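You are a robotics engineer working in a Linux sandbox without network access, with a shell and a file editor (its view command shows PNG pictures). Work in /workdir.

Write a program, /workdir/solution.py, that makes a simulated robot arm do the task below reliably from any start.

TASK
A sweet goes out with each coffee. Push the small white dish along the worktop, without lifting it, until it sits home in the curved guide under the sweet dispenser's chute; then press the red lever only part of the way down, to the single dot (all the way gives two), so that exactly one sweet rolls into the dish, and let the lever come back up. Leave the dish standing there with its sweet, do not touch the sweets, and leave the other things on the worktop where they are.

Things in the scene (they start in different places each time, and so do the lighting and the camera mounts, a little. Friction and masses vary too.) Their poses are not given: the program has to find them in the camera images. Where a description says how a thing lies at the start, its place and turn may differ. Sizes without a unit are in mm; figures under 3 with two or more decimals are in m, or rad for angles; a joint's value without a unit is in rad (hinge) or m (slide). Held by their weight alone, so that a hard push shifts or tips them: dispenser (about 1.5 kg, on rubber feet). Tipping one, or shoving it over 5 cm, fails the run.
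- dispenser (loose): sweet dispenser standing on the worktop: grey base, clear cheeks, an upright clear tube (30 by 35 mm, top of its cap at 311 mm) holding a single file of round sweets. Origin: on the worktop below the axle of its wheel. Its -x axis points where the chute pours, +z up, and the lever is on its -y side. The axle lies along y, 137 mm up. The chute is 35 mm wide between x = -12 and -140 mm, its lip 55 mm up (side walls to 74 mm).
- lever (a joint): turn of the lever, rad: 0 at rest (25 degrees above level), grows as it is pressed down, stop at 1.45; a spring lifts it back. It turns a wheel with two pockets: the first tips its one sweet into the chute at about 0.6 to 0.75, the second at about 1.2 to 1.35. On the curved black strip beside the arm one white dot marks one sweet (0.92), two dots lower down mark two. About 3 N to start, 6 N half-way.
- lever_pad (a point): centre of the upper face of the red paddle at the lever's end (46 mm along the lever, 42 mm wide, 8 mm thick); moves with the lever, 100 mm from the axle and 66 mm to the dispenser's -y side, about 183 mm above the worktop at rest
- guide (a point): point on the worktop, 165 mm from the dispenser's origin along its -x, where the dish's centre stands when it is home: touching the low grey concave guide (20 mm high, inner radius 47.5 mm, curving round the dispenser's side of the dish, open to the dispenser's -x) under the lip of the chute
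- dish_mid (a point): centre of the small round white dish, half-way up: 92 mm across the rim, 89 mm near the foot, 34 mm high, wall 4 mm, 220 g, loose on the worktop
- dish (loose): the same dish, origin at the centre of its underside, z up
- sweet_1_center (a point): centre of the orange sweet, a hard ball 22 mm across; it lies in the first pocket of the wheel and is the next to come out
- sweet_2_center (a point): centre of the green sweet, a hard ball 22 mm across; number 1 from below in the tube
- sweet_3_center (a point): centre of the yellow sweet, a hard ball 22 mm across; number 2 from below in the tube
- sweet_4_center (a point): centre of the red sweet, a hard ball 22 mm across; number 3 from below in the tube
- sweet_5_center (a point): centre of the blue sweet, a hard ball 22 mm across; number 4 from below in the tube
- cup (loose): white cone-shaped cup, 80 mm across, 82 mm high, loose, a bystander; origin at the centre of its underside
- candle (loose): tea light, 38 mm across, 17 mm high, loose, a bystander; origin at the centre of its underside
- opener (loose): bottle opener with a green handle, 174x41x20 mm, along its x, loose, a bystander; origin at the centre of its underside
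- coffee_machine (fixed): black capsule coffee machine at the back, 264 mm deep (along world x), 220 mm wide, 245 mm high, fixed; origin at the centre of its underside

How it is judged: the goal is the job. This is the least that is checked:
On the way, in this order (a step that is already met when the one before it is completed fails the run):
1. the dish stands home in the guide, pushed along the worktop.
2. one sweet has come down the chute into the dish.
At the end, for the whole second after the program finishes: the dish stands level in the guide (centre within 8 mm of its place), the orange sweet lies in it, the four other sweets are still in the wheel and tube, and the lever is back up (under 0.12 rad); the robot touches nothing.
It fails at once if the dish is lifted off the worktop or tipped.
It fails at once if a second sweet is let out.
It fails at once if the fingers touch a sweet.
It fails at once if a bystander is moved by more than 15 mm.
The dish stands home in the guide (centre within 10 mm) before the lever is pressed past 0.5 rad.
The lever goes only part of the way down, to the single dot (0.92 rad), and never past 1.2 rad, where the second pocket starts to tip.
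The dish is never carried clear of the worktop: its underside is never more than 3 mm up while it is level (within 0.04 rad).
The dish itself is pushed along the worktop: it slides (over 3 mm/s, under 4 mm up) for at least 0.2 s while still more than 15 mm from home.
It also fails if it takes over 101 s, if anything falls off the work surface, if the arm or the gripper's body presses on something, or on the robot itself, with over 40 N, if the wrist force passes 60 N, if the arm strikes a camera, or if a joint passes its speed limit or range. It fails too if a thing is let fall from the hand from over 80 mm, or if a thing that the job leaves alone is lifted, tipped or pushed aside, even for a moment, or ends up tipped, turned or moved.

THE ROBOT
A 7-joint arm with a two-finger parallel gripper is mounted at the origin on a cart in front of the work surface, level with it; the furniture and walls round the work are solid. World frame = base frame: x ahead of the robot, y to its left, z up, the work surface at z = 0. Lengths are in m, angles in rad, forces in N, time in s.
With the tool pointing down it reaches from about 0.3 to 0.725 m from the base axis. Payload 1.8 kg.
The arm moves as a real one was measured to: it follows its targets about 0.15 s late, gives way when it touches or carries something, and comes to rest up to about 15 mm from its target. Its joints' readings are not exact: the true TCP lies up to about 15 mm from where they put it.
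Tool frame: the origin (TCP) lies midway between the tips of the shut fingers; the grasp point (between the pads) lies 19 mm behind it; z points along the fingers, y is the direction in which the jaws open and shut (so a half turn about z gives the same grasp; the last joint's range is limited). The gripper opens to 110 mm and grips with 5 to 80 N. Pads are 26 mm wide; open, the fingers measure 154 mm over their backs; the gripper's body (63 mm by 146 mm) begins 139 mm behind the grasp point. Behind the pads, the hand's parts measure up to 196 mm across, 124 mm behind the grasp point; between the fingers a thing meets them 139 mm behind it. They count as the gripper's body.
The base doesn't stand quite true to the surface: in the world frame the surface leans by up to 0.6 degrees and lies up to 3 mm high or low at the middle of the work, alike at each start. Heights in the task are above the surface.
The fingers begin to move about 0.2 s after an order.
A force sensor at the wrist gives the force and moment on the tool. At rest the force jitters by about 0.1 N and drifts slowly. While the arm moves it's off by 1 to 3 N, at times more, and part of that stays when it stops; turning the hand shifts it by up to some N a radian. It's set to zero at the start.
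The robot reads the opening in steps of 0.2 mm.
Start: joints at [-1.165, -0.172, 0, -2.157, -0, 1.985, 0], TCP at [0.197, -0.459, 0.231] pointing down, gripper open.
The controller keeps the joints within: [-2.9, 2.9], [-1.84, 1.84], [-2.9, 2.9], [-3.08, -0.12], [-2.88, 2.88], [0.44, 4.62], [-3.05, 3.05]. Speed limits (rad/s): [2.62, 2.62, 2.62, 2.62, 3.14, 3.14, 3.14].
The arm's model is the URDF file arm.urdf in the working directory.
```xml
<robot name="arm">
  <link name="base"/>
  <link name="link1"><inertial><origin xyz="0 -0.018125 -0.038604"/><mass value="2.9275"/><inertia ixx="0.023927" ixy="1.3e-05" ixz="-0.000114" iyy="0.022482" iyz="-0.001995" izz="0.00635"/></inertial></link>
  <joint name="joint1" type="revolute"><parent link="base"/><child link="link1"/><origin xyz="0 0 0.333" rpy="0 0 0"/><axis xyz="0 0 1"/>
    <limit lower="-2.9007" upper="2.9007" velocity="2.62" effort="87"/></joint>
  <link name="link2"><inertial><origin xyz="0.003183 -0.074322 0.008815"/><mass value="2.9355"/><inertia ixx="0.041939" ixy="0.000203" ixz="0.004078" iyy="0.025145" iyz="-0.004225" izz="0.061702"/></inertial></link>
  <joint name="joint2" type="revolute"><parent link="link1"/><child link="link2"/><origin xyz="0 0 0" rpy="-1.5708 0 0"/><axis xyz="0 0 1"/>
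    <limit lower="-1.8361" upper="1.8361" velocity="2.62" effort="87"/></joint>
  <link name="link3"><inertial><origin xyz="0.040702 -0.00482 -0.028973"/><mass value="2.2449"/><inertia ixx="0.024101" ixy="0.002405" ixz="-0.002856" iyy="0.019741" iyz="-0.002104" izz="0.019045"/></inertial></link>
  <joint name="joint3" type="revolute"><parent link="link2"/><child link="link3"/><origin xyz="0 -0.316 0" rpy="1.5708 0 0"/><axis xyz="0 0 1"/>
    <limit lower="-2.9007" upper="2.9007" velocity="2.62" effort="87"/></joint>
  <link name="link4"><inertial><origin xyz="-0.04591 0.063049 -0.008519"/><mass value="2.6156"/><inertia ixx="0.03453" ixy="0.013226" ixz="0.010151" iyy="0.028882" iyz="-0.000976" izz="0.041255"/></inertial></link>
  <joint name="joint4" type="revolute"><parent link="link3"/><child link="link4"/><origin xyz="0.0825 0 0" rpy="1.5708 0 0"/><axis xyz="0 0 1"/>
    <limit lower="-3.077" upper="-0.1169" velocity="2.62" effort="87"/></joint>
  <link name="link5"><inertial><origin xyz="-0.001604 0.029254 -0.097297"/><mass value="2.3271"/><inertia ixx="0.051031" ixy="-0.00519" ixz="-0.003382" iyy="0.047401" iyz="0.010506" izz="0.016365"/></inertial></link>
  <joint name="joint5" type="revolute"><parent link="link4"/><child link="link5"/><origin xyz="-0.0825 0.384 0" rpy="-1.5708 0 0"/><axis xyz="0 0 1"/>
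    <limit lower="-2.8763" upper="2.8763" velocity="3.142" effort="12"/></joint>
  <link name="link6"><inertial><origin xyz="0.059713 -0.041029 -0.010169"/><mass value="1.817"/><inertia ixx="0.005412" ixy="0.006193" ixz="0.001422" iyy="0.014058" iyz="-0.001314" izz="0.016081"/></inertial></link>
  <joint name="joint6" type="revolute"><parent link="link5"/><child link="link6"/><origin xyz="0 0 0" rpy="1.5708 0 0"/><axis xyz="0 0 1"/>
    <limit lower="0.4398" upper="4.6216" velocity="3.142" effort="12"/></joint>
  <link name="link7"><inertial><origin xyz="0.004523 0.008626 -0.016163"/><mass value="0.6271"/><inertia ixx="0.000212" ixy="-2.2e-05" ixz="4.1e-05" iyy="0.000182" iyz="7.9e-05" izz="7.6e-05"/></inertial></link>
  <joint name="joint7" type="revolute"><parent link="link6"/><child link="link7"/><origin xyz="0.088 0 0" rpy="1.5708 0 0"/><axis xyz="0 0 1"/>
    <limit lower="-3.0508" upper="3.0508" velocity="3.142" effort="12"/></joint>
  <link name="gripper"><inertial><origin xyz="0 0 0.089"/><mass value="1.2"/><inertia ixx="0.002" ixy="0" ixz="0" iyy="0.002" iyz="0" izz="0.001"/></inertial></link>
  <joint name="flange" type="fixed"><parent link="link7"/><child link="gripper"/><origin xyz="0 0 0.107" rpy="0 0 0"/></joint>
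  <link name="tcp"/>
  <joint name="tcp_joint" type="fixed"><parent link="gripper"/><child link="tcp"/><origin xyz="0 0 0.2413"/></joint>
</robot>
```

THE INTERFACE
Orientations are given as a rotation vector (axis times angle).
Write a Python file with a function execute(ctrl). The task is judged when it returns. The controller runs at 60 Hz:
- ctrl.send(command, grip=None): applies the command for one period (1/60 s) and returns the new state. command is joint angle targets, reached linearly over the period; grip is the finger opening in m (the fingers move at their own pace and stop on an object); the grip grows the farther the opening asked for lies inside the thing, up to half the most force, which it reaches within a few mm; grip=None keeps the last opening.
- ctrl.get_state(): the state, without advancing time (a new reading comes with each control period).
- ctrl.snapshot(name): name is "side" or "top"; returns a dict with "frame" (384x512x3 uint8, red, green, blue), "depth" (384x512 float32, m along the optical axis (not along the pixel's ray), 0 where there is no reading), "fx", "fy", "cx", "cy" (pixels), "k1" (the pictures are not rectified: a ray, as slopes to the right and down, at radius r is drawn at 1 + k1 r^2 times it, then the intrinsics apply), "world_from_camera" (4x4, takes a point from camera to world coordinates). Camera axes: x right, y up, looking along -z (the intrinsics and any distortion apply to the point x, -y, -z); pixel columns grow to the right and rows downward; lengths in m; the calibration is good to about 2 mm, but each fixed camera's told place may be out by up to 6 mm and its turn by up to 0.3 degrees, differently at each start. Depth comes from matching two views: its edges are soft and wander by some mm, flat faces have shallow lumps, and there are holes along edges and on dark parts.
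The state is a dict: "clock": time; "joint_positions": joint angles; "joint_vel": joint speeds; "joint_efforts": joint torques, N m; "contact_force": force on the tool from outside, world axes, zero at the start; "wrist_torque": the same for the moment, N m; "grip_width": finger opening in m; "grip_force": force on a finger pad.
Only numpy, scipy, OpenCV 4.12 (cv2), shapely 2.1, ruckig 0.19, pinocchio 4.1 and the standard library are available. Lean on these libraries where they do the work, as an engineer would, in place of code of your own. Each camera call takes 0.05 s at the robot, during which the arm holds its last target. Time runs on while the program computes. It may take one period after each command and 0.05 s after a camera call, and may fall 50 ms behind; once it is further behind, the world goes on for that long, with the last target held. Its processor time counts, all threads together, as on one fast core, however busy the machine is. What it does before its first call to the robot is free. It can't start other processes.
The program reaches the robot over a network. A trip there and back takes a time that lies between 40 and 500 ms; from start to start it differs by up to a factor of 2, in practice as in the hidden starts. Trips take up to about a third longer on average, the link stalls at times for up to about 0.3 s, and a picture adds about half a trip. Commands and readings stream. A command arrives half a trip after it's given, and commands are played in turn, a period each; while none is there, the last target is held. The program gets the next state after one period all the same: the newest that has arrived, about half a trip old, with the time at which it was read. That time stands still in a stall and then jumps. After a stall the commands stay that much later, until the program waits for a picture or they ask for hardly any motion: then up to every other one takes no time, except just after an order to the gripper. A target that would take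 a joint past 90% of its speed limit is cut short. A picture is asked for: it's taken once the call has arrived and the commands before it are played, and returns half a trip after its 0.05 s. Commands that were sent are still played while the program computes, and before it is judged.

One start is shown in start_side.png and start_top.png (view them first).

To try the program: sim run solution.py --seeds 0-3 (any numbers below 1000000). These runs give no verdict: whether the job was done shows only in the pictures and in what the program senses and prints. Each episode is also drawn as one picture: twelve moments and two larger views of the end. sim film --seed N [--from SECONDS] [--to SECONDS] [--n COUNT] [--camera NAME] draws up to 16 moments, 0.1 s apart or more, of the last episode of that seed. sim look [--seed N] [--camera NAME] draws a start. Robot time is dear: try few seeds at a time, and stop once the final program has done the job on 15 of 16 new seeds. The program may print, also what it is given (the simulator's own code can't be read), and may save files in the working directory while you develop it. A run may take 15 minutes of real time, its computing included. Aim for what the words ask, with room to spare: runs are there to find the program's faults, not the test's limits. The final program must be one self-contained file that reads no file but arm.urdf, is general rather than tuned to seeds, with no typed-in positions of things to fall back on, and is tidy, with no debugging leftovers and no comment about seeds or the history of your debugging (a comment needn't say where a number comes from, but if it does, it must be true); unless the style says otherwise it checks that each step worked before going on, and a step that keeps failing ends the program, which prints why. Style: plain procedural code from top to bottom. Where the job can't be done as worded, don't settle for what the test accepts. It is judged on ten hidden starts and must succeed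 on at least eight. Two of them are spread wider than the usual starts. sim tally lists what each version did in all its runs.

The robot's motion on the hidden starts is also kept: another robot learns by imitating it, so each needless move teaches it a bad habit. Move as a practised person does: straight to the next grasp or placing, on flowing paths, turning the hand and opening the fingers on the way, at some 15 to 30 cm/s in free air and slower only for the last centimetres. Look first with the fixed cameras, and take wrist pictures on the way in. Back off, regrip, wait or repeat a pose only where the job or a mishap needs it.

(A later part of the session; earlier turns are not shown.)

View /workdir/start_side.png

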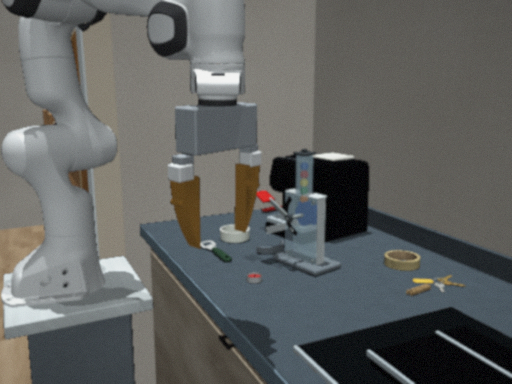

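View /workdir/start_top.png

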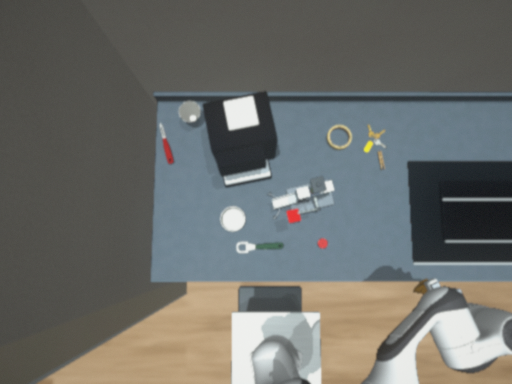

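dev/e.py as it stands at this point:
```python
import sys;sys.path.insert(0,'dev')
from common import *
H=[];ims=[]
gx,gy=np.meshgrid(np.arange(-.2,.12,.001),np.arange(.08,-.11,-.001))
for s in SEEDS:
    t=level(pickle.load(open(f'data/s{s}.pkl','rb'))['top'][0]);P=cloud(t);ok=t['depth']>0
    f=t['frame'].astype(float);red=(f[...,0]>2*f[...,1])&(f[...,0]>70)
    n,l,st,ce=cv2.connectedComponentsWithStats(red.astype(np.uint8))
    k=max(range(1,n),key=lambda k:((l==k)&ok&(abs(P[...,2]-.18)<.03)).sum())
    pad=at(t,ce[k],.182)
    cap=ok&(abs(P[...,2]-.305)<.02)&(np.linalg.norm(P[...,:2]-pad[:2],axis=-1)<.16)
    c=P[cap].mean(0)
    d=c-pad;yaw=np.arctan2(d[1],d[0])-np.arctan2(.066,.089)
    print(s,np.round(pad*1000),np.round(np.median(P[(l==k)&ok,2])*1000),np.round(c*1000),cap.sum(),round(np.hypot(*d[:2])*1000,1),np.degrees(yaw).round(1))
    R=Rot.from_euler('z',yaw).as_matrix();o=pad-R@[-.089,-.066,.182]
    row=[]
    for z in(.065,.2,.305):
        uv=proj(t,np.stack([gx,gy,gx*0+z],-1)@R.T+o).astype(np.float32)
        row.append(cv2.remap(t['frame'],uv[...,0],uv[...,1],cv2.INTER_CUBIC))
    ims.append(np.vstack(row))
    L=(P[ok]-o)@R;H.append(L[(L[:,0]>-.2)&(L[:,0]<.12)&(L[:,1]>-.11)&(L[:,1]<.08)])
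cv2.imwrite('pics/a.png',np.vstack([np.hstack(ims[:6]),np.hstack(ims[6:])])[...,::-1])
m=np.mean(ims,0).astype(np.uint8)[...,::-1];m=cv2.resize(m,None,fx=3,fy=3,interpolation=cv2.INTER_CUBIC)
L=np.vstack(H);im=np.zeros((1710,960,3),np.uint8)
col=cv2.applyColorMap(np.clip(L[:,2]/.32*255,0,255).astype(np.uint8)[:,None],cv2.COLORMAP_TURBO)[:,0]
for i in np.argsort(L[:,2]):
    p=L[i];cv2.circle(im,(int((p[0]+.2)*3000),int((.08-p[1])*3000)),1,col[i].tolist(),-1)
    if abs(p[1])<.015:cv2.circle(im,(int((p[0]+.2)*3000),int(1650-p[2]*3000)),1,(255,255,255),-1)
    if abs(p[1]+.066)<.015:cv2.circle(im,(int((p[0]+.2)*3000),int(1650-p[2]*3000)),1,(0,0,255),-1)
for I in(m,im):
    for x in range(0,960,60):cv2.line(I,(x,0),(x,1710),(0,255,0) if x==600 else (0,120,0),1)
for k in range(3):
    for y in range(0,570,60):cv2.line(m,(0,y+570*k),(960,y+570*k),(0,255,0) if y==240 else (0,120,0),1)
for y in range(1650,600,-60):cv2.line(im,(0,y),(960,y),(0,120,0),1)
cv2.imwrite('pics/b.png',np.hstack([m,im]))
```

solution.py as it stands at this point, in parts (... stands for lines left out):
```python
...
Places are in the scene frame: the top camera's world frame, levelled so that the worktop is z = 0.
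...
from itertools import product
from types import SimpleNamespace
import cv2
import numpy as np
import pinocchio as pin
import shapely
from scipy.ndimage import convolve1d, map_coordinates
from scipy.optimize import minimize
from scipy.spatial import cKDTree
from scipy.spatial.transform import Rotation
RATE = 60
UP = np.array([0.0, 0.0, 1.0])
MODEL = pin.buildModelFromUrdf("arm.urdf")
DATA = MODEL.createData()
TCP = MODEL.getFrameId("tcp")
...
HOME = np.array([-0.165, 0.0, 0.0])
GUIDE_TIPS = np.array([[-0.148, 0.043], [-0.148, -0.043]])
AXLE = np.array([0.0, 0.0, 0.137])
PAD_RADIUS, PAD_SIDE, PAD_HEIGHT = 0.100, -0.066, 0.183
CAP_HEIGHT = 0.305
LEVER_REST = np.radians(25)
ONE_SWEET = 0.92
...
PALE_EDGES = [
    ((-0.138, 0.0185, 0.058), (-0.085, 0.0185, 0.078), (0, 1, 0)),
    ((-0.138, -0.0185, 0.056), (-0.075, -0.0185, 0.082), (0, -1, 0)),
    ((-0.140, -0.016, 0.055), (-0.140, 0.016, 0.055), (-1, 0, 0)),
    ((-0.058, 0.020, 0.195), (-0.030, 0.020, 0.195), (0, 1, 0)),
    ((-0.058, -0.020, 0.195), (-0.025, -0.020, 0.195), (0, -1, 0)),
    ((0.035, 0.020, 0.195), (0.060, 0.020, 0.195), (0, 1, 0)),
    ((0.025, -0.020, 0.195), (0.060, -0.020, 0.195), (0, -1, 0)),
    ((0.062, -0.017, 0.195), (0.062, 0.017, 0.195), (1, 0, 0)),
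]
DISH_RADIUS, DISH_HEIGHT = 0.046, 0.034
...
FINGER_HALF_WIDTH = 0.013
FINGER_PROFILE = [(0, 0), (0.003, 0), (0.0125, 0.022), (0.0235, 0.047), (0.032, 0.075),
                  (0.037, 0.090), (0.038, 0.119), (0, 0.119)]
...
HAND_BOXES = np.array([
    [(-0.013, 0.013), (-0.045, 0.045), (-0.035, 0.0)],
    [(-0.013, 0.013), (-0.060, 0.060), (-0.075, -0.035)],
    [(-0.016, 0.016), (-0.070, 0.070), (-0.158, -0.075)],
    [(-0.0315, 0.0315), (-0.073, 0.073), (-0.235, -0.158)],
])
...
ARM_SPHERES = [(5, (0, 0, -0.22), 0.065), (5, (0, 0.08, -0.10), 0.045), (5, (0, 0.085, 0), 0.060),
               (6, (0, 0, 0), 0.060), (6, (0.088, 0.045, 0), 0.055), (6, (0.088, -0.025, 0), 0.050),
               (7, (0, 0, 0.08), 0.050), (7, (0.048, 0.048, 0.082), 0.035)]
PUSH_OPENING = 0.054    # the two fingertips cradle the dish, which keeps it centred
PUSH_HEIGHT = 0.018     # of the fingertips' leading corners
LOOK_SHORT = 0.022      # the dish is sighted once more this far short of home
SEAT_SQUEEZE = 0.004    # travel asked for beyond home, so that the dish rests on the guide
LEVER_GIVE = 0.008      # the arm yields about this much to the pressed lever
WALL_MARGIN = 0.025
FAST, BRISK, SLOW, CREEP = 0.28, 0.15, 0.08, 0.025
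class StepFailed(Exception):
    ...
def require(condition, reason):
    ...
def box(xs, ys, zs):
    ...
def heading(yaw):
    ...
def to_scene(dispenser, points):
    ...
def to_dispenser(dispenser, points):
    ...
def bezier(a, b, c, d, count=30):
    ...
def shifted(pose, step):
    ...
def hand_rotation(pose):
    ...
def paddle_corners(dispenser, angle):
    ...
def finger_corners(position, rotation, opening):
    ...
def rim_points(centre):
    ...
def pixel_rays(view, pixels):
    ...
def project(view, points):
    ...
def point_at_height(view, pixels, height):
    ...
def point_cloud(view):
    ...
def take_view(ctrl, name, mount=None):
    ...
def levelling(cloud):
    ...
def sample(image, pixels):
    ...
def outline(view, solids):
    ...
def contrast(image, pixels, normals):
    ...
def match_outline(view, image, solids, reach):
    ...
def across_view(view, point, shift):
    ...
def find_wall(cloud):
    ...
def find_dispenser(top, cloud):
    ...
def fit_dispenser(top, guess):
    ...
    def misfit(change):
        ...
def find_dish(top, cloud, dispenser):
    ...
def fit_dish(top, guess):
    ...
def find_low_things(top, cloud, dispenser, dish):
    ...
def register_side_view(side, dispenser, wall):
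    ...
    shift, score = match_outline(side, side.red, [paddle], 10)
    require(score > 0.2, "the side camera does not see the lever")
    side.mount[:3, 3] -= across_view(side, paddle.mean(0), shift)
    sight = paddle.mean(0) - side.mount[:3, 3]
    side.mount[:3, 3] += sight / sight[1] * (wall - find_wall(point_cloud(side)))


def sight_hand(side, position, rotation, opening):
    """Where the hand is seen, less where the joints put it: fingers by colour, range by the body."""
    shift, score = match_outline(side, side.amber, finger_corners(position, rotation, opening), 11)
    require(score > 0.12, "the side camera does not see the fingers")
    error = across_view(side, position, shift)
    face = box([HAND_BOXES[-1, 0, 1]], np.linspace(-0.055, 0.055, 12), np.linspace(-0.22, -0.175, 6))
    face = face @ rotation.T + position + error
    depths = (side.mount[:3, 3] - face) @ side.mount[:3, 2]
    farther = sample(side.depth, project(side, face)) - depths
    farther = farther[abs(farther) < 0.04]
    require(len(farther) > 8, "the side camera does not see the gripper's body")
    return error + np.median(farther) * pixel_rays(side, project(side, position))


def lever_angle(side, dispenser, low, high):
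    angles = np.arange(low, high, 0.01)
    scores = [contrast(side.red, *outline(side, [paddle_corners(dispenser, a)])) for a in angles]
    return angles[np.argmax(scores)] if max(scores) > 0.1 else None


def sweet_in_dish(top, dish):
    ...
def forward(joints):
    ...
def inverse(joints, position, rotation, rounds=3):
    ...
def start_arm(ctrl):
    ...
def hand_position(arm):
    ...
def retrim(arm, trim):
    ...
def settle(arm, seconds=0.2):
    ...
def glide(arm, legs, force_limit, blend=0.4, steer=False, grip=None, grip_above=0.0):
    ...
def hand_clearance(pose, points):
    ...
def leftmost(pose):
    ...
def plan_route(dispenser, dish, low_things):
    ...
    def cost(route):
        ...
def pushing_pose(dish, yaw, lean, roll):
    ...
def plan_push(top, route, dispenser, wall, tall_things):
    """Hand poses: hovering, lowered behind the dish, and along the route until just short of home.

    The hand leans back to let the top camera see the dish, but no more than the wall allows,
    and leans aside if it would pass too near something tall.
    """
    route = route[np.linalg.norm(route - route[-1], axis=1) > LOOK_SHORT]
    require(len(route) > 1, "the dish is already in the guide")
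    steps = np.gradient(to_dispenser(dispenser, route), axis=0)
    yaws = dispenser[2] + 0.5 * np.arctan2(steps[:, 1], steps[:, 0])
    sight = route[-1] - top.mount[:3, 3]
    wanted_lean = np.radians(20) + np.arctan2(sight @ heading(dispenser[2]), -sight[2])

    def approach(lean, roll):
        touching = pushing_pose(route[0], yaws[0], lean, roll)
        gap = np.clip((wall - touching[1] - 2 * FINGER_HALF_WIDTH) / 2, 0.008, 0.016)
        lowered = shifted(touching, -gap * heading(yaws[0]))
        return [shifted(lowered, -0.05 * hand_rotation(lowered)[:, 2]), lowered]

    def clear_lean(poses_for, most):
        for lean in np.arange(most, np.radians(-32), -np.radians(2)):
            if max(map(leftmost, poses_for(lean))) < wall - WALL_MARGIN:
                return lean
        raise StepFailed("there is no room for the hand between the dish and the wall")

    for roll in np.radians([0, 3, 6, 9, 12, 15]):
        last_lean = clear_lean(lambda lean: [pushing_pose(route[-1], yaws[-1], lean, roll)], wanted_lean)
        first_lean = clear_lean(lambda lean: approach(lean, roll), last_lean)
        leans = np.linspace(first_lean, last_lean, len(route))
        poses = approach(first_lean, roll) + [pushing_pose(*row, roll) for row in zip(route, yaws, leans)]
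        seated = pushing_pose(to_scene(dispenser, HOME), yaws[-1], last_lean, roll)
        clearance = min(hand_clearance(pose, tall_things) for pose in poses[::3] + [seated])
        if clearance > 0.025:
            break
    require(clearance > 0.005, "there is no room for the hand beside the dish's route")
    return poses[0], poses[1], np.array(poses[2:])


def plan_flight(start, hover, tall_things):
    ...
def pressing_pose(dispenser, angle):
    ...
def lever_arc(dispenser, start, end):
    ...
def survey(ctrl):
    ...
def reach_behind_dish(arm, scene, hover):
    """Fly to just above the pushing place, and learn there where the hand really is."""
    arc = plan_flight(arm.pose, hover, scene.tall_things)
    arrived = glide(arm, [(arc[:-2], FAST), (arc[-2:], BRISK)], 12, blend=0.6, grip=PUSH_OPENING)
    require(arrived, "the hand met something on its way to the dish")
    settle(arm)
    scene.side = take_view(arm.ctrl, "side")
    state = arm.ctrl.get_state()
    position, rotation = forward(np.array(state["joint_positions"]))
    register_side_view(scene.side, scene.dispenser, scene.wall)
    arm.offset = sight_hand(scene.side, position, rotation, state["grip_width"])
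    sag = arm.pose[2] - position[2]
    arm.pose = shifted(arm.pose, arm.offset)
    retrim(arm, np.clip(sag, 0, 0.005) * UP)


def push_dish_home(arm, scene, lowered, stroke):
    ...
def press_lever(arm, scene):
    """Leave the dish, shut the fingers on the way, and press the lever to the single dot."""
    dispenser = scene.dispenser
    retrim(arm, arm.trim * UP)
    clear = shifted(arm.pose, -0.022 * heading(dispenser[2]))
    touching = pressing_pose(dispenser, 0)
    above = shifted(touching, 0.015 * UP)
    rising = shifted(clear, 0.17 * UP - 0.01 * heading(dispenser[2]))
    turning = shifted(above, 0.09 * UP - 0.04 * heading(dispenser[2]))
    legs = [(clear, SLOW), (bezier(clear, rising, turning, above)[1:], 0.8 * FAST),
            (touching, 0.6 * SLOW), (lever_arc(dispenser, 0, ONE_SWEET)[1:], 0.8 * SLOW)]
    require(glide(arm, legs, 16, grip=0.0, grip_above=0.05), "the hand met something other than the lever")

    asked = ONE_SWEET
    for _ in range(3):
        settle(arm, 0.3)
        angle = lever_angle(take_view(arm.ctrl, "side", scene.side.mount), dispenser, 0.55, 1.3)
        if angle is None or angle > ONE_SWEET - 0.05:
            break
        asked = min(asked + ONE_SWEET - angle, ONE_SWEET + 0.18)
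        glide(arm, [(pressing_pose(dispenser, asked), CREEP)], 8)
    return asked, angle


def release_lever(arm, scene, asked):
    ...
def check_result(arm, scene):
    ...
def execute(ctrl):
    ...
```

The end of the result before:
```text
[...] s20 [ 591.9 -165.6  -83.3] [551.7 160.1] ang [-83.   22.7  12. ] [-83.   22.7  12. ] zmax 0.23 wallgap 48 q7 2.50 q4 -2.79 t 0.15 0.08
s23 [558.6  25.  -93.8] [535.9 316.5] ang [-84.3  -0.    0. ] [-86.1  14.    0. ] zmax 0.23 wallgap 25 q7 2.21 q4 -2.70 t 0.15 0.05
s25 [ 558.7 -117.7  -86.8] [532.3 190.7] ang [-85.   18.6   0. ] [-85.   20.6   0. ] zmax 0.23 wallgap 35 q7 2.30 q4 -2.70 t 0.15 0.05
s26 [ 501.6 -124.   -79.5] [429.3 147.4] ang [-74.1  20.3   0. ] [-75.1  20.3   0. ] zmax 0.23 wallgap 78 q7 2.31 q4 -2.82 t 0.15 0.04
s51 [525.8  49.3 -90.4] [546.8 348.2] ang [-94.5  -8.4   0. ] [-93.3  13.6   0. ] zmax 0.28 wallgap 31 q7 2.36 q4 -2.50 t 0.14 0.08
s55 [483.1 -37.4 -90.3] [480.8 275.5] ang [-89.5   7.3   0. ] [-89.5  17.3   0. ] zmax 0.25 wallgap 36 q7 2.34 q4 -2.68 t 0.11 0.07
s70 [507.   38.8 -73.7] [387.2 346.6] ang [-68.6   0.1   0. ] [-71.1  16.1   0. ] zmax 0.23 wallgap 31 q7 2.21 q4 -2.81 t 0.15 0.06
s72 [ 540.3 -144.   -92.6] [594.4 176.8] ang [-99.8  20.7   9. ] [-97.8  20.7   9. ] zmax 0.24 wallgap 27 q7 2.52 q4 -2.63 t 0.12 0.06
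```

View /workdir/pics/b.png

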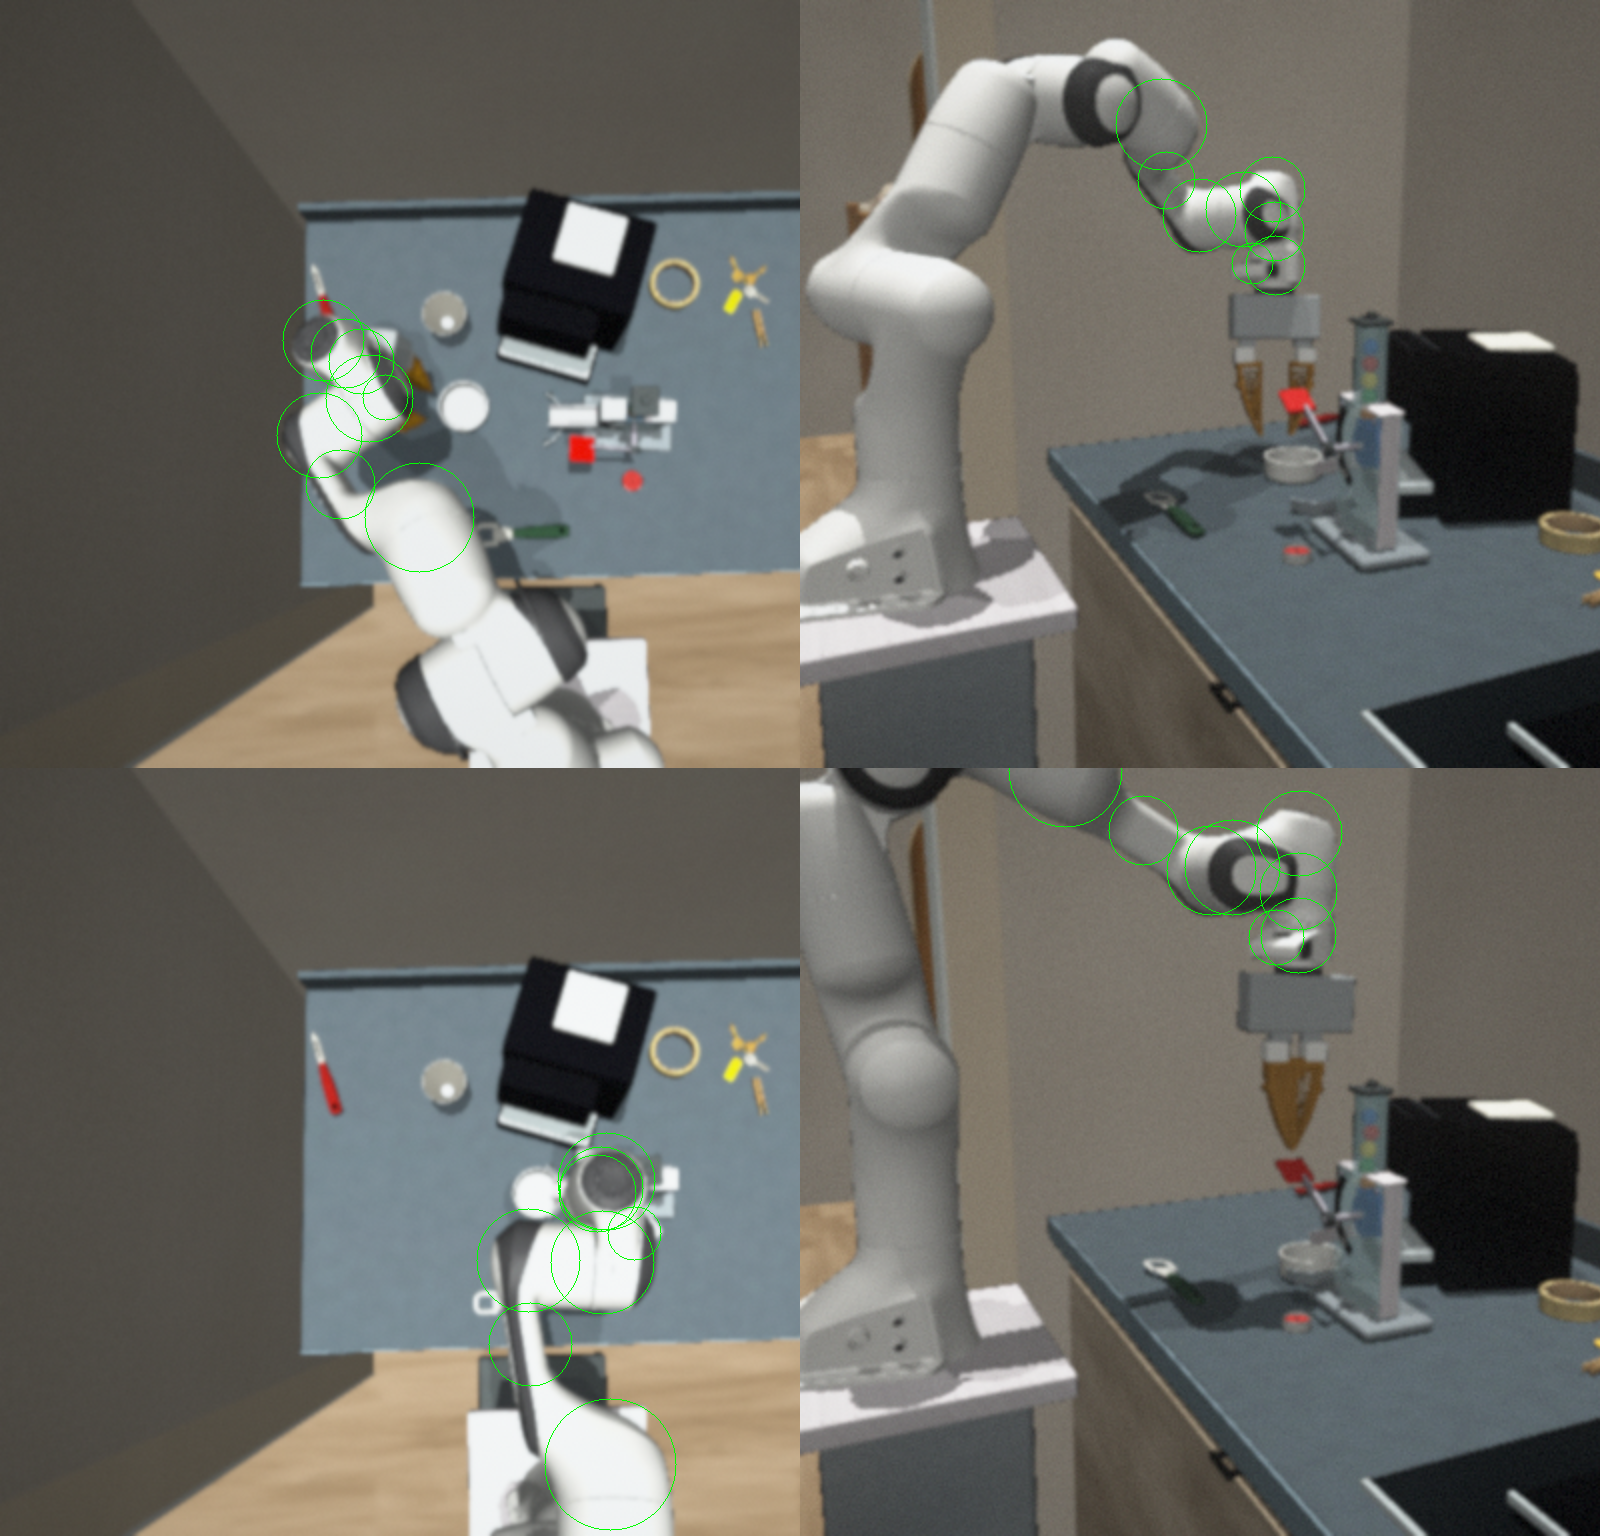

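```bash
cd /workdir; sed -i 's/np.radians(\[0, 3, 6, 9, 12, 15\])/np.radians([0, 3, 6, 9, 12])/; s/if clearance > 0.025:/if clearance > 0.022:/' solution.py
cat > dev/mk.sh <<'E'
cd /workdir; cat solution.py dev/tail.py > dev/logged.py
E
cat > dev/tail.py <<'E'

import pickle, time
np.set_printoptions(linewidth=200,suppress=True,precision=1)
_ex=execute; _L=dict(log=[],pics=[],calls=[]); _G={}
class _C:
    def __init__(s,c):s.c=c
    def get_state(s):return s.c.get_state()
    def send(s,q,g=None):
        st=s.c.send(q,g);a=_G['arm'];_L['log'].append((q.copy(),st,a.pose.copy(),a.trim.copy(),a.offset.copy()));return st
    def snapshot(s,n):
        t=s.c.snapshot(n);_L['pics'].append((n,t,s.c.get_state(),len(_L['log'])));return t
def _wrap(name,show):
    f=globals()[name]
    def g(*a,**k):
        r=f(*a,**k);show(r,*a);return r
    globals()[name]=g
_t=lambda:'%5.1f'%_G['c'].get_state()['clock']
_wrap('start_arm',lambda r,*a:_G.update(arm=r))
_wrap('survey',lambda r,*a:(_G.update(sc=r,d0=r.dispenser.copy()),_L.update(d0=r.dispenser.copy()),print('disp',r.dispenser*[1e3,1e3,57.3],'dish',(to_dispenser(r.dispenser,r.dish)-HOME)*1e3)))
_wrap('plan_push',lambda r,*a:print('ang',np.degrees(r[0][3:]),np.degrees(r[2][-1][3:])))
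_wrap('sight_hand',lambda r,*a:print(_t(),'offset',r*1e3))
_wrap('lever_angle',lambda r,*a:print(_t(),'lever',r,'tcp',to_dispenser(_G['sc'].dispenser,hand_position(_G['arm']))*1e3,'F',_G['c'].get_state()['contact_force']))
def _fd(r,top,g):
    if 'sc' in _G:
        d=_G['sc'].dispenser;print(_t(),'dish',(to_dispenser(d,r)-HOME)[:2]*1e3,'vs guess',(to_dispenser(d,r)-to_dispenser(d,g))[:2]*1e3,'z %.1f'%(hand_position(_G['arm'])[2]*1e3),'trim',_G['arm'].trim*1e3,'F',_G['c'].get_state()['contact_force'],'home moved',(to_dispenser(_G['d0'],to_scene(d,HOME))-HOME)[:2]*1e3)
_wrap('fit_dish',_fd)
def execute(ctrl):
    _G['c']=ctrl
    try:_ex(_C(ctrl))
    finally:
        _L['mounts']=dict(top=_G['sc'].top.mount,side=getattr(_G['sc'],'side',_G['sc'].top).mount);_L['disp']=_G['sc'].dispenser;_L['dish']=_G['sc'].dish
        fn='/workdir/data/run_%d.pkl'%(time.time_ns()//1000000%10**9);pickle.dump(_L,open(fn,'wb'));print(fn)
E
sh dev/mk.sh; sim run dev/logged.py --seeds 0-1
```

```text
seed 0: ran (21.77 s, 0.15 s of it while the program computed)
  peaks (forces smoothed over 0.04 s; joint_speed as a share of its limit): {'wrist_N': 6.48, 'joint_speed': 0.35}
  printed:
    disp [538.3  20.6 -95.6] dish [-144.9  -38.3    0. ]
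    ang [-88.   -3.7   0. ] [-90.1  14.3   0. ]
      5.3 offset [ -0.2   8.1 -13.9]
      8.7 dish [-28.3 -12.5] vs guess [ 7.3 -3.7] z 14.2 trim [ -3.5 -13.9   9.3] F [ 0.5  0.1 -0.9] home moved [0. 0.]
     11.1 dish [-0.3 -1.7] vs guess [-2.7 -1. ] z 16.9 trim [-3.8 -7.5  7.9] F [ 1.3  3.5 -0.6] home moved [-0.7 -0.3]
    The dish is home, 1.7 mm from its place.
     15.8 lever 0.7900000000000003 tcp [-93.4 -68.8 104.6] F [0.3 1.7 5.5]
     17.5 lever 0.9100000000000004 tcp [-89.6 -68.4  94.8] F [0.5 3.1 5.7]
    The lever went down to 0.91 rad.
     19.9 lever 0.00999999999999994 tcp [-88.5 -62.4 244. ] F [ 0.6 -0.2 -0.1]
    Stopped: no sweet can be seen in the dish.
    /workdir/data/run_218744816.pkl
seed 1: ran (22.26 s, 0.24 s of it while the program computed)
  peaks (forces smoothed over 0.04 s; joint_speed as a share of its limit): {'wrist_N': 6.66, 'joint_speed': 0.38}
  printed:
    disp [494.1  58.  -73.8] dish [-153.7   21.3    0. ]
    ang [-77.8  -7.5   0. ] [-76.8  14.5   0. ]
      5.3 offset [-10.2  11.2  -8.4]
      8.8 dish [-38.8   0.2] vs guess [ 2.6 -2.3] z 14.4 trim [ -1.2 -16.5   9.3] F [-0.3  0.4 -0.2] home moved [-0.  0.]
     11.6 dish [-1.4 -2.6] vs guess [-2.2 -1.9] z 17.1 trim [ 0.7 -8.   6.8] F [-0.9  5.3  0.2] home moved [1.1 0.8]
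    The dish is home, 3.0 mm from its place.
     16.4 lever 0.8400000000000003 tcp [-92.6 -69.8 104.1] F [-1.3  2.1  5.7]
     17.9 lever 0.9100000000000004 tcp [-90.6 -69.6  98.1] F [-0.9  1.1  6.6]
    The lever went down to 0.91 rad.
     20.4 lever 0.00999999999999994 tcp [-87.2 -61.8 243. ] F [ 0.  -0.  -0.1]
    Stopped: no sweet can be seen in the dish.
    /workdir/data/run_218746959.pkl
seed 0 drawn, picture: /workdir/pics/film_20_0.png
seed 1 drawn, picture: /workdir/pics/film_20_1.png
2 run
```

```bash
cd /workdir; cat > dev/show.py <<'E'
import sys,pickle,glob;sys.path.insert(0,'.')
from solution import *
np.set_printoptions(linewidth=200,suppress=True,precision=1)
class C:
    def snapshot(s,n):return s.t
fs=sys.argv[1:];rows=[]
for f in fs:
    d=pickle.load(open(f,'rb'));ims=[]
    for n,t,s,i in d['pics'][1:]:
        c=C();c.t=t;v=take_view(c,n,d['mounts'][n]);D=d['disp']
        ce=to_scene(D,np.array([-.15,0,.03])) if n=='top' else (forward(s['joint_positions'])[0]+[0,0,.02])
        u,w=project(v,ce);M=np.array([[4,0,-4*(u-32)],[0,4,-4*(w-36)]]);im=cv2.warpAffine(t['frame'][...,::-1],M,(256,288),flags=cv2.INTER_CUBIC)
        if n=='top':
            for p in project(v,rim_points(to_scene(D,HOME)))[::2]:cv2.circle(im,tuple((M@np.r_[p,1]).astype(int).tolist()),1,(0,200,0))
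        cv2.putText(im,'%.1f'%s['clock'],(5,20),0,.6,(0,255,255),2);ims.append(im)
    ims=ims[:8]+[ims[0]*0]*(8-len(ims));rows.append(np.hstack(ims))
cv2.imwrite('pics/a.png',np.vstack(rows))
E
cat > dev/trace.py <<'E'
import sys,pickle,glob;sys.path.insert(0,'.')
from solution import *
np.set_printoptions(linewidth=200,suppress=True,precision=1)
d=pickle.load(open(sys.argv[1],'rb'));D=d['d0'];R=pin.rpy.rpyToMatrix(0,0,D[2])
for i,(q,s,p,tr,of) in enumerate(d['log']):
    if i%10==0 and s['clock']>4.5:
        print('%5.2f'%s['clock'],to_dispenser(D,p[:3])*1e3,to_dispenser(D,forward(s['joint_positions'])[0]+of)*1e3,'trim',tr@R*1e3,'F',s['contact_force']@R,'%.3f'%s['grip_width'])
E
python dev/show.py data/run_*; python dev/trace.py data/run_218746959.pkl
```

View /workdir/pics/a.png

View /workdir/pics/film_20_1.png

```text
 4.52 [-380.5   25.4   67.9] [-355.4  -21.4  109.8] trim [0. 0. 0.] F [-0.5  0.6  0.5] 0.054
 4.67 [-380.5   25.7   67.6] [-367.7   -0.2   86.2] trim [0. 0. 0.] F [ 0.1  0.8 -0.8] 0.054
 4.83 [-380.5   25.7   67.6] [-372.8   14.7   66.5] trim [0. 0. 0.] F [-0.4  0.9 -1.5] 0.054
 5.47 [-394.    19.1   54. ] [-389.5   15.9   54.5] trim [-0.5  0.4  4.6] F [-0.  -0.1 -0.1] 0.054
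 5.63 [-392.6   20.6   46.6] [-389.5   15.9   54.5] trim [-1.5  1.   4.5] F [-0.  0. -0.] 0.054
 5.81 [-390.1   23.    34. ] [-389.5   15.9   54.5] trim [-2.4  1.7  4.5] F [ 0.  -0.2 -0.1] 0.054
 5.98 [-387.2   25.3   22.2] [-389.5   15.6   54. ] trim [-3.3  2.3  4.4] F [-0.  -0.5  0.6] 0.054
 6.14 [-380.9   25.7   18.1] [-387.9   15.3   46.6] trim [-4.2  3.2  4.4] F [-0.2  0.   0.6] 0.054
 6.32 [-372.6   25.1   18. ] [-385.6   17.8   30.3] trim [-5.   4.3  4.4] F [ 0.1 -0.2 -0.9] 0.054
 6.48 [-361.    23.8   18. ] [-383.5   19.8   19.8] trim [-5.7  5.5  4.4] F [-0.1 -0.  -1. ] 0.054
 6.62 [-347.8   22.    18. ] [-379.9   21.9   18.3] trim [-5.7  6.6  4.4] F [-0.4 -0.1 -0. ] 0.054
 6.81 [-334.6   20.1   18. ] [-372.9   25.7   18.3] trim [-5.7  6.8  4.3] F [-0.3  0.2 -0.4] 0.054
 6.97 [-321.5   18.    17.8] [-367.6   28.2   18.1] trim [-5.7  6.5  4.2] F [-0.8 -0.6  0.5] 0.054
 7.13 [-308.3   15.7   17.3] [-358.4   31.6   17.5] trim [-5.8  5.3  4.3] F [-1.1 -0.1  0.8] 0.054
 7.32 [-295.2   13.4   16.8] [-346.6   31.8   16. ] trim [-6.1  3.5  4.5] F [-0.4 -0.2  0.6] 0.054
 7.48 [-282.1   11.1   16.3] [-334.6   29.9   15.4] trim [-6.3  1.5  5. ] F [-0.5  0.2  0.7] 0.054
 7.63 [-269.     8.8   15.8] [-323.    27.    14.9] trim [-6.6 -0.3  5.5] F [-0.6 -0.   0.5] 0.054
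 7.78 [-255.8    6.6   15.3] [-311.4   23.1   14.3] trim [-6.8 -1.9  6.2] F [-0.2 -0.1  0.9] 0.054
 7.99 [-244.4    4.9   14.9] [-295.3   17.    13.8] trim [-7.  -2.9  6.8] F [-0.8  0.   0.8] 0.054
 8.14 [-241.3    4.5   14.7] [-283.5   12.8   13.4] trim [-7.  -3.4  7.4] F [-0.6  0.2  0.2] 0.054
 8.31 [-241.3    4.5   14.7] [-270.4    8.6   13.2] trim [-7.  -3.5  7.7] F [-1.  -0.2  0.1] 0.054
 8.89 [-253.6    2.8   14.4] [-253.5    2.8   14.4] trim [ 7.9 -4.1  8.1] F [-0.4 -0.  -0.3] 0.054
 9.07 [-252.6    2.8   14.4] [-253.5    2.8   14.3] trim [ 7.9 -4.1  8.1] F [-0.5 -0.1 -0.3] 0.054
 9.25 [-249.     2.8   14.4] [-253.5    2.8   14.3] trim [ 7.9 -4.1  8.1] F [-0.6  0.1 -0.3] 0.054
 9.43 [-244.8    2.8   14.4] [-253.5    2.7   14.3] trim [ 7.9 -4.1  8.1] F [-0.7 -0.1 -0.3] 0.054
 9.58 [-240.6    2.7   14.4] [-251.9    2.6   14.3] trim [ 7.9 -4.1  8.1] F [-1.1 -0.   0. ] 0.054
 9.77 [-236.5    2.7   14.4] [-246.8    2.4   14.4] trim [ 7.9 -4.   8.1] F [-0.3  0.   0. ] 0.054
 9.90 [-232.3    2.7   14.4] [-243.5    2.1   14.6] trim [ 7.9 -3.9  8.1] F [-0.5 -0.1 -0.4] 0.054
10.10 [-228.1    2.7   14.4] [-238.3    1.5   14.8] trim [ 7.9 -3.8  8. ] F [-0.5  0.3 -0.3] 0.054
10.27 [-224.     2.7   14.4] [-233.4    1.1   15.1] trim [ 7.9 -3.5  7.9] F [-0.2  0.2 -0.1] 0.054
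10.43 [-219.8    2.6   14.4] [-228.8    0.6   15.3] trim [ 7.9 -3.1  7.7] F [-0.5  0.1  0.1] 0.054
10.59 [-215.6    2.6   14.4] [-224.4    0.3   15.4] trim [ 7.9 -2.7  7.5] F [-0.5  0.2 -0.5] 0.054
10.75 [-211.9    2.6   14.4] [-220.     0.    15.5] trim [ 7.9 -2.2  7.3] F [-0.6  0.1 -0.5] 0.054
10.93 [-210.8    2.6   14.4] [-216.1    0.9   16.2] trim [ 7.9 -1.7  7. ] F [-1.9  1.4 -0.5] 0.054
11.07 [-210.8    2.6   14.4] [-213.5    2.1   16.8] trim [ 7.9 -1.6  6.8] F [-3.3  1.7 -0.1] 0.054
11.68 [-202.9    1.    14.4] [-212.8    2.7   17.1] trim [0.  0.  6.8] F [-5.3  0.8  0.2] 0.054
11.83 [-206.     1.    14.4] [-212.8    2.7   17.1] trim [0.  0.  6.8] F [-5.3  0.7  0.2] 0.054
11.97 [-217.3    1.1   15.1] [-212.8    2.7   17.1] trim [0.  0.  6.8] F [-5.3  0.8  0.2] 0.054
12.17 [-224.7    0.7   32.4] [-212.8    2.7   17.1] trim [0.  0.  6.8] F [-5.1  0.6  0.2] 0.054
12.31 [-223.7   -1.3   68.3] [-213.6    2.5   17.1] trim [0.  0.  6.8] F [-2.1  0.9 -0.4] 0.054
12.52 [-218.4   -5.6  104.9] [-220.1    1.5   17.9] trim [0.  0.  6.8] F [-0.1 -0.7 -0.3] 0.054
12.68 [-208.9  -12.   140.4] [-226.9    7.2   36.1] trim [0.  0.  6.8] F [-1.  -0.3 -1.3] 0.054
12.83 [-194.9  -20.6  173.8] [-224.3    9.7   74. ] trim [0.  0.  6.8] F [-0.6  0.8  0.2] 0.040
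13.02 [-175.8  -31.5  203.6] [-217.     3.6  119.9] trim [0.  0.  6.8] F [-0.4 -0.6  0.7] 0.001
13.18 [-150.1  -44.5  226.3] [-205.2   -2.3  152.9] trim [0.  0.  6.8] F [-1.5  0.4  0.7] 0.001
13.35 [-118.6  -57.8  231.4] [-187.3  -10.5  187.5] trim [0.  0.  6.8] F [-0.4  0.7 -0.2] 0.001
13.53 [-93.6 -64.8 212.6] [-163.3  -23.2  218.4] trim [0.  0.  6.8] F [-0.7  0.1 -0.2] 0.001
13.68 [-87.1 -65.7 197.4] [-134.5  -37.6  237.6] trim [0.  0.  6.8] F [0.2 0.4 1.1] 0.001
13.84 [-87.5 -65.7 189.1] [-101.7  -55.4  238. ] trim [0.  0.  6.8] F [1.3 0.3 1.1] 0.001
14.01 [-90.6 -65.7 179.7] [-80.7 -71.3 216.2] trim [0.  0.  6.8] F [ 2.5 -0.3 -0.6] 0.001
14.18 [-94.  -65.7 169.6] [-81.2 -73.1 198.7] trim [0.  0.  6.8] F [ 0.4  0.5 -0.2] 0.001
14.35 [-96.6 -65.6 159.2] [-84.  -71.8 193.2] trim [0.  0.  6.8] F [ 0.  -0.   0.6] 0.001
14.48 [-98.3 -65.6 148.7] [-85.5 -71.9 186.6] trim [0.  0.  6.8] F [-0.3 -0.3  0.7] 0.001
14.65 [-99.2 -65.6 138.1] [-88.8 -71.6 178.5] trim [0.  0.  6.8] F [-0.1 -0.5  3.5] 0.001
14.83 [-99.1 -65.6 127.4] [-92.5 -71.4 168. ] trim [0.  0.  6.8] F [-1.  -0.3  3.7] 0.001
15.01 [-98.  -65.6 116.8] [-95.2 -71.2 156.8] trim [0.  0.  6.8] F [-1.  -0.5  4.1] 0.001
15.19 [-95.9 -65.6 106.4] [-96.8 -71.  145.3] trim [0.  0.  6.8] F [-1.8 -0.6  3.8] 0.001
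15.36 [-92.9 -65.7  96.6] [-97.1 -70.8 135.5] trim [0.  0.  6.8] F [-1.6 -0.4  5.2] 0.001
15.49 [-91.2 -65.7  92.2] [-97.2 -70.6 127.8] trim [0.  0.  6.8] F [ 0.2 -0.5  5.8] 0.001
15.67 [-91.2 -65.7  92.1] [-95.7 -70.4 117.4] trim [0.  0.  6.8] F [-0.7 -0.7  5.8] 0.001
15.81 [-91.2 -65.7  92.1] [-93.7 -70.2 109.4] trim [0.  0.  6.8] F [-0.6 -0.4  5.8] 0.001
16.48 [-91.2 -65.7  92.1] [-91.9 -69.4 104.1] trim [0.  0.  6.8] F [-2.4 -0.8  5.7] 0.001
16.67 [-90.6 -65.7  91. ] [-91.9 -69.4 104.1] trim [0.  0.  6.8] F [-2.5 -0.7  5.6] 0.001
16.84 [-89.1 -65.7  87.6] [-91.9 -69.4 104.1] trim [0.  0.  6.8] F [-2.4 -0.7  5.6] 0.001
17.02 [-88.  -65.7  85.4] [-91.9 -69.5 104. ] trim [0.  0.  6.8] F [-2.4 -0.6  5.8] 0.001
17.19 [-88.  -65.7  85.2] [-91.8 -69.5 102.8] trim [0.  0.  6.8] F [-1.6 -0.5  6.3] 0.001
17.32 [-88.  -65.7  85.2] [-90.8 -69.4 100.4] trim [0.  0.  6.8] F [-1.4 -0.5  6. ] 0.001
17.99 [-88.  -65.7  85.2] [-89.9 -69.3  98.1] trim [0.  0.  6.8] F [-1.3 -0.6  6.5] 0.001
18.16 [-89.2 -65.7  88. ] [-89.9 -69.3  98.1] trim [0.  0.  6.8] F [-1.2 -0.6  6.5] 0.001
18.29 [-94.2 -65.7 101.3] [-89.9 -69.3  98.1] trim [0.  0.  6.8] F [-1.3 -0.6  6.5] 0.001
18.51 [-98.1 -65.6 118.2] [-89.9 -69.3  98.1] trim [0.  0.  6.8] F [-1.3 -0.6  6.6] 0.001
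18.68 [-99.1 -65.6 135.4] [-90.3 -68.2  99.7] trim [0.  0.  6.8] F [-1.6 -3.1  5. ] 0.001
18.82 [-97.6 -65.6 152.6] [-94.3 -65.  109.3] trim [0.  0.  6.8] F [-2.  -2.7  4.3] 0.001
18.93 [-93.9 -65.7 169.5] [-96.4 -62.5 120.6] trim [0.  0.  6.8] F [-0.8 -0.6  1.3] 0.001
19.18 [-88.8 -65.7 186.8] [-97.2 -61.6 147.6] trim [0.  0.  6.8] F [ 1.8 -2.2  3.9] 0.001
19.33 [-87.  -65.7 209.4] [-95.  -61.2 164.7] trim [0.  0.  6.8] F [ 1.9 -1.2  2.5] 0.001
19.47 [-87.  -65.7 231.6] [-91.7 -61.2 175.9] trim [0.  0.  6.8] F [ 1.8 -1.1  1.6] 0.001
19.67 [-87.  -65.7 238.3] [-86.8 -60.2 194.5] trim [0.  0.  6.8] F [ 0.7 -0.8 -0.5] 0.001
19.83 [-87.  -65.7 238.4] [-86.5 -59.  217.8] trim [0.  0.  6.8] F [ 0.4  0.6 -0.1] 0.001
```

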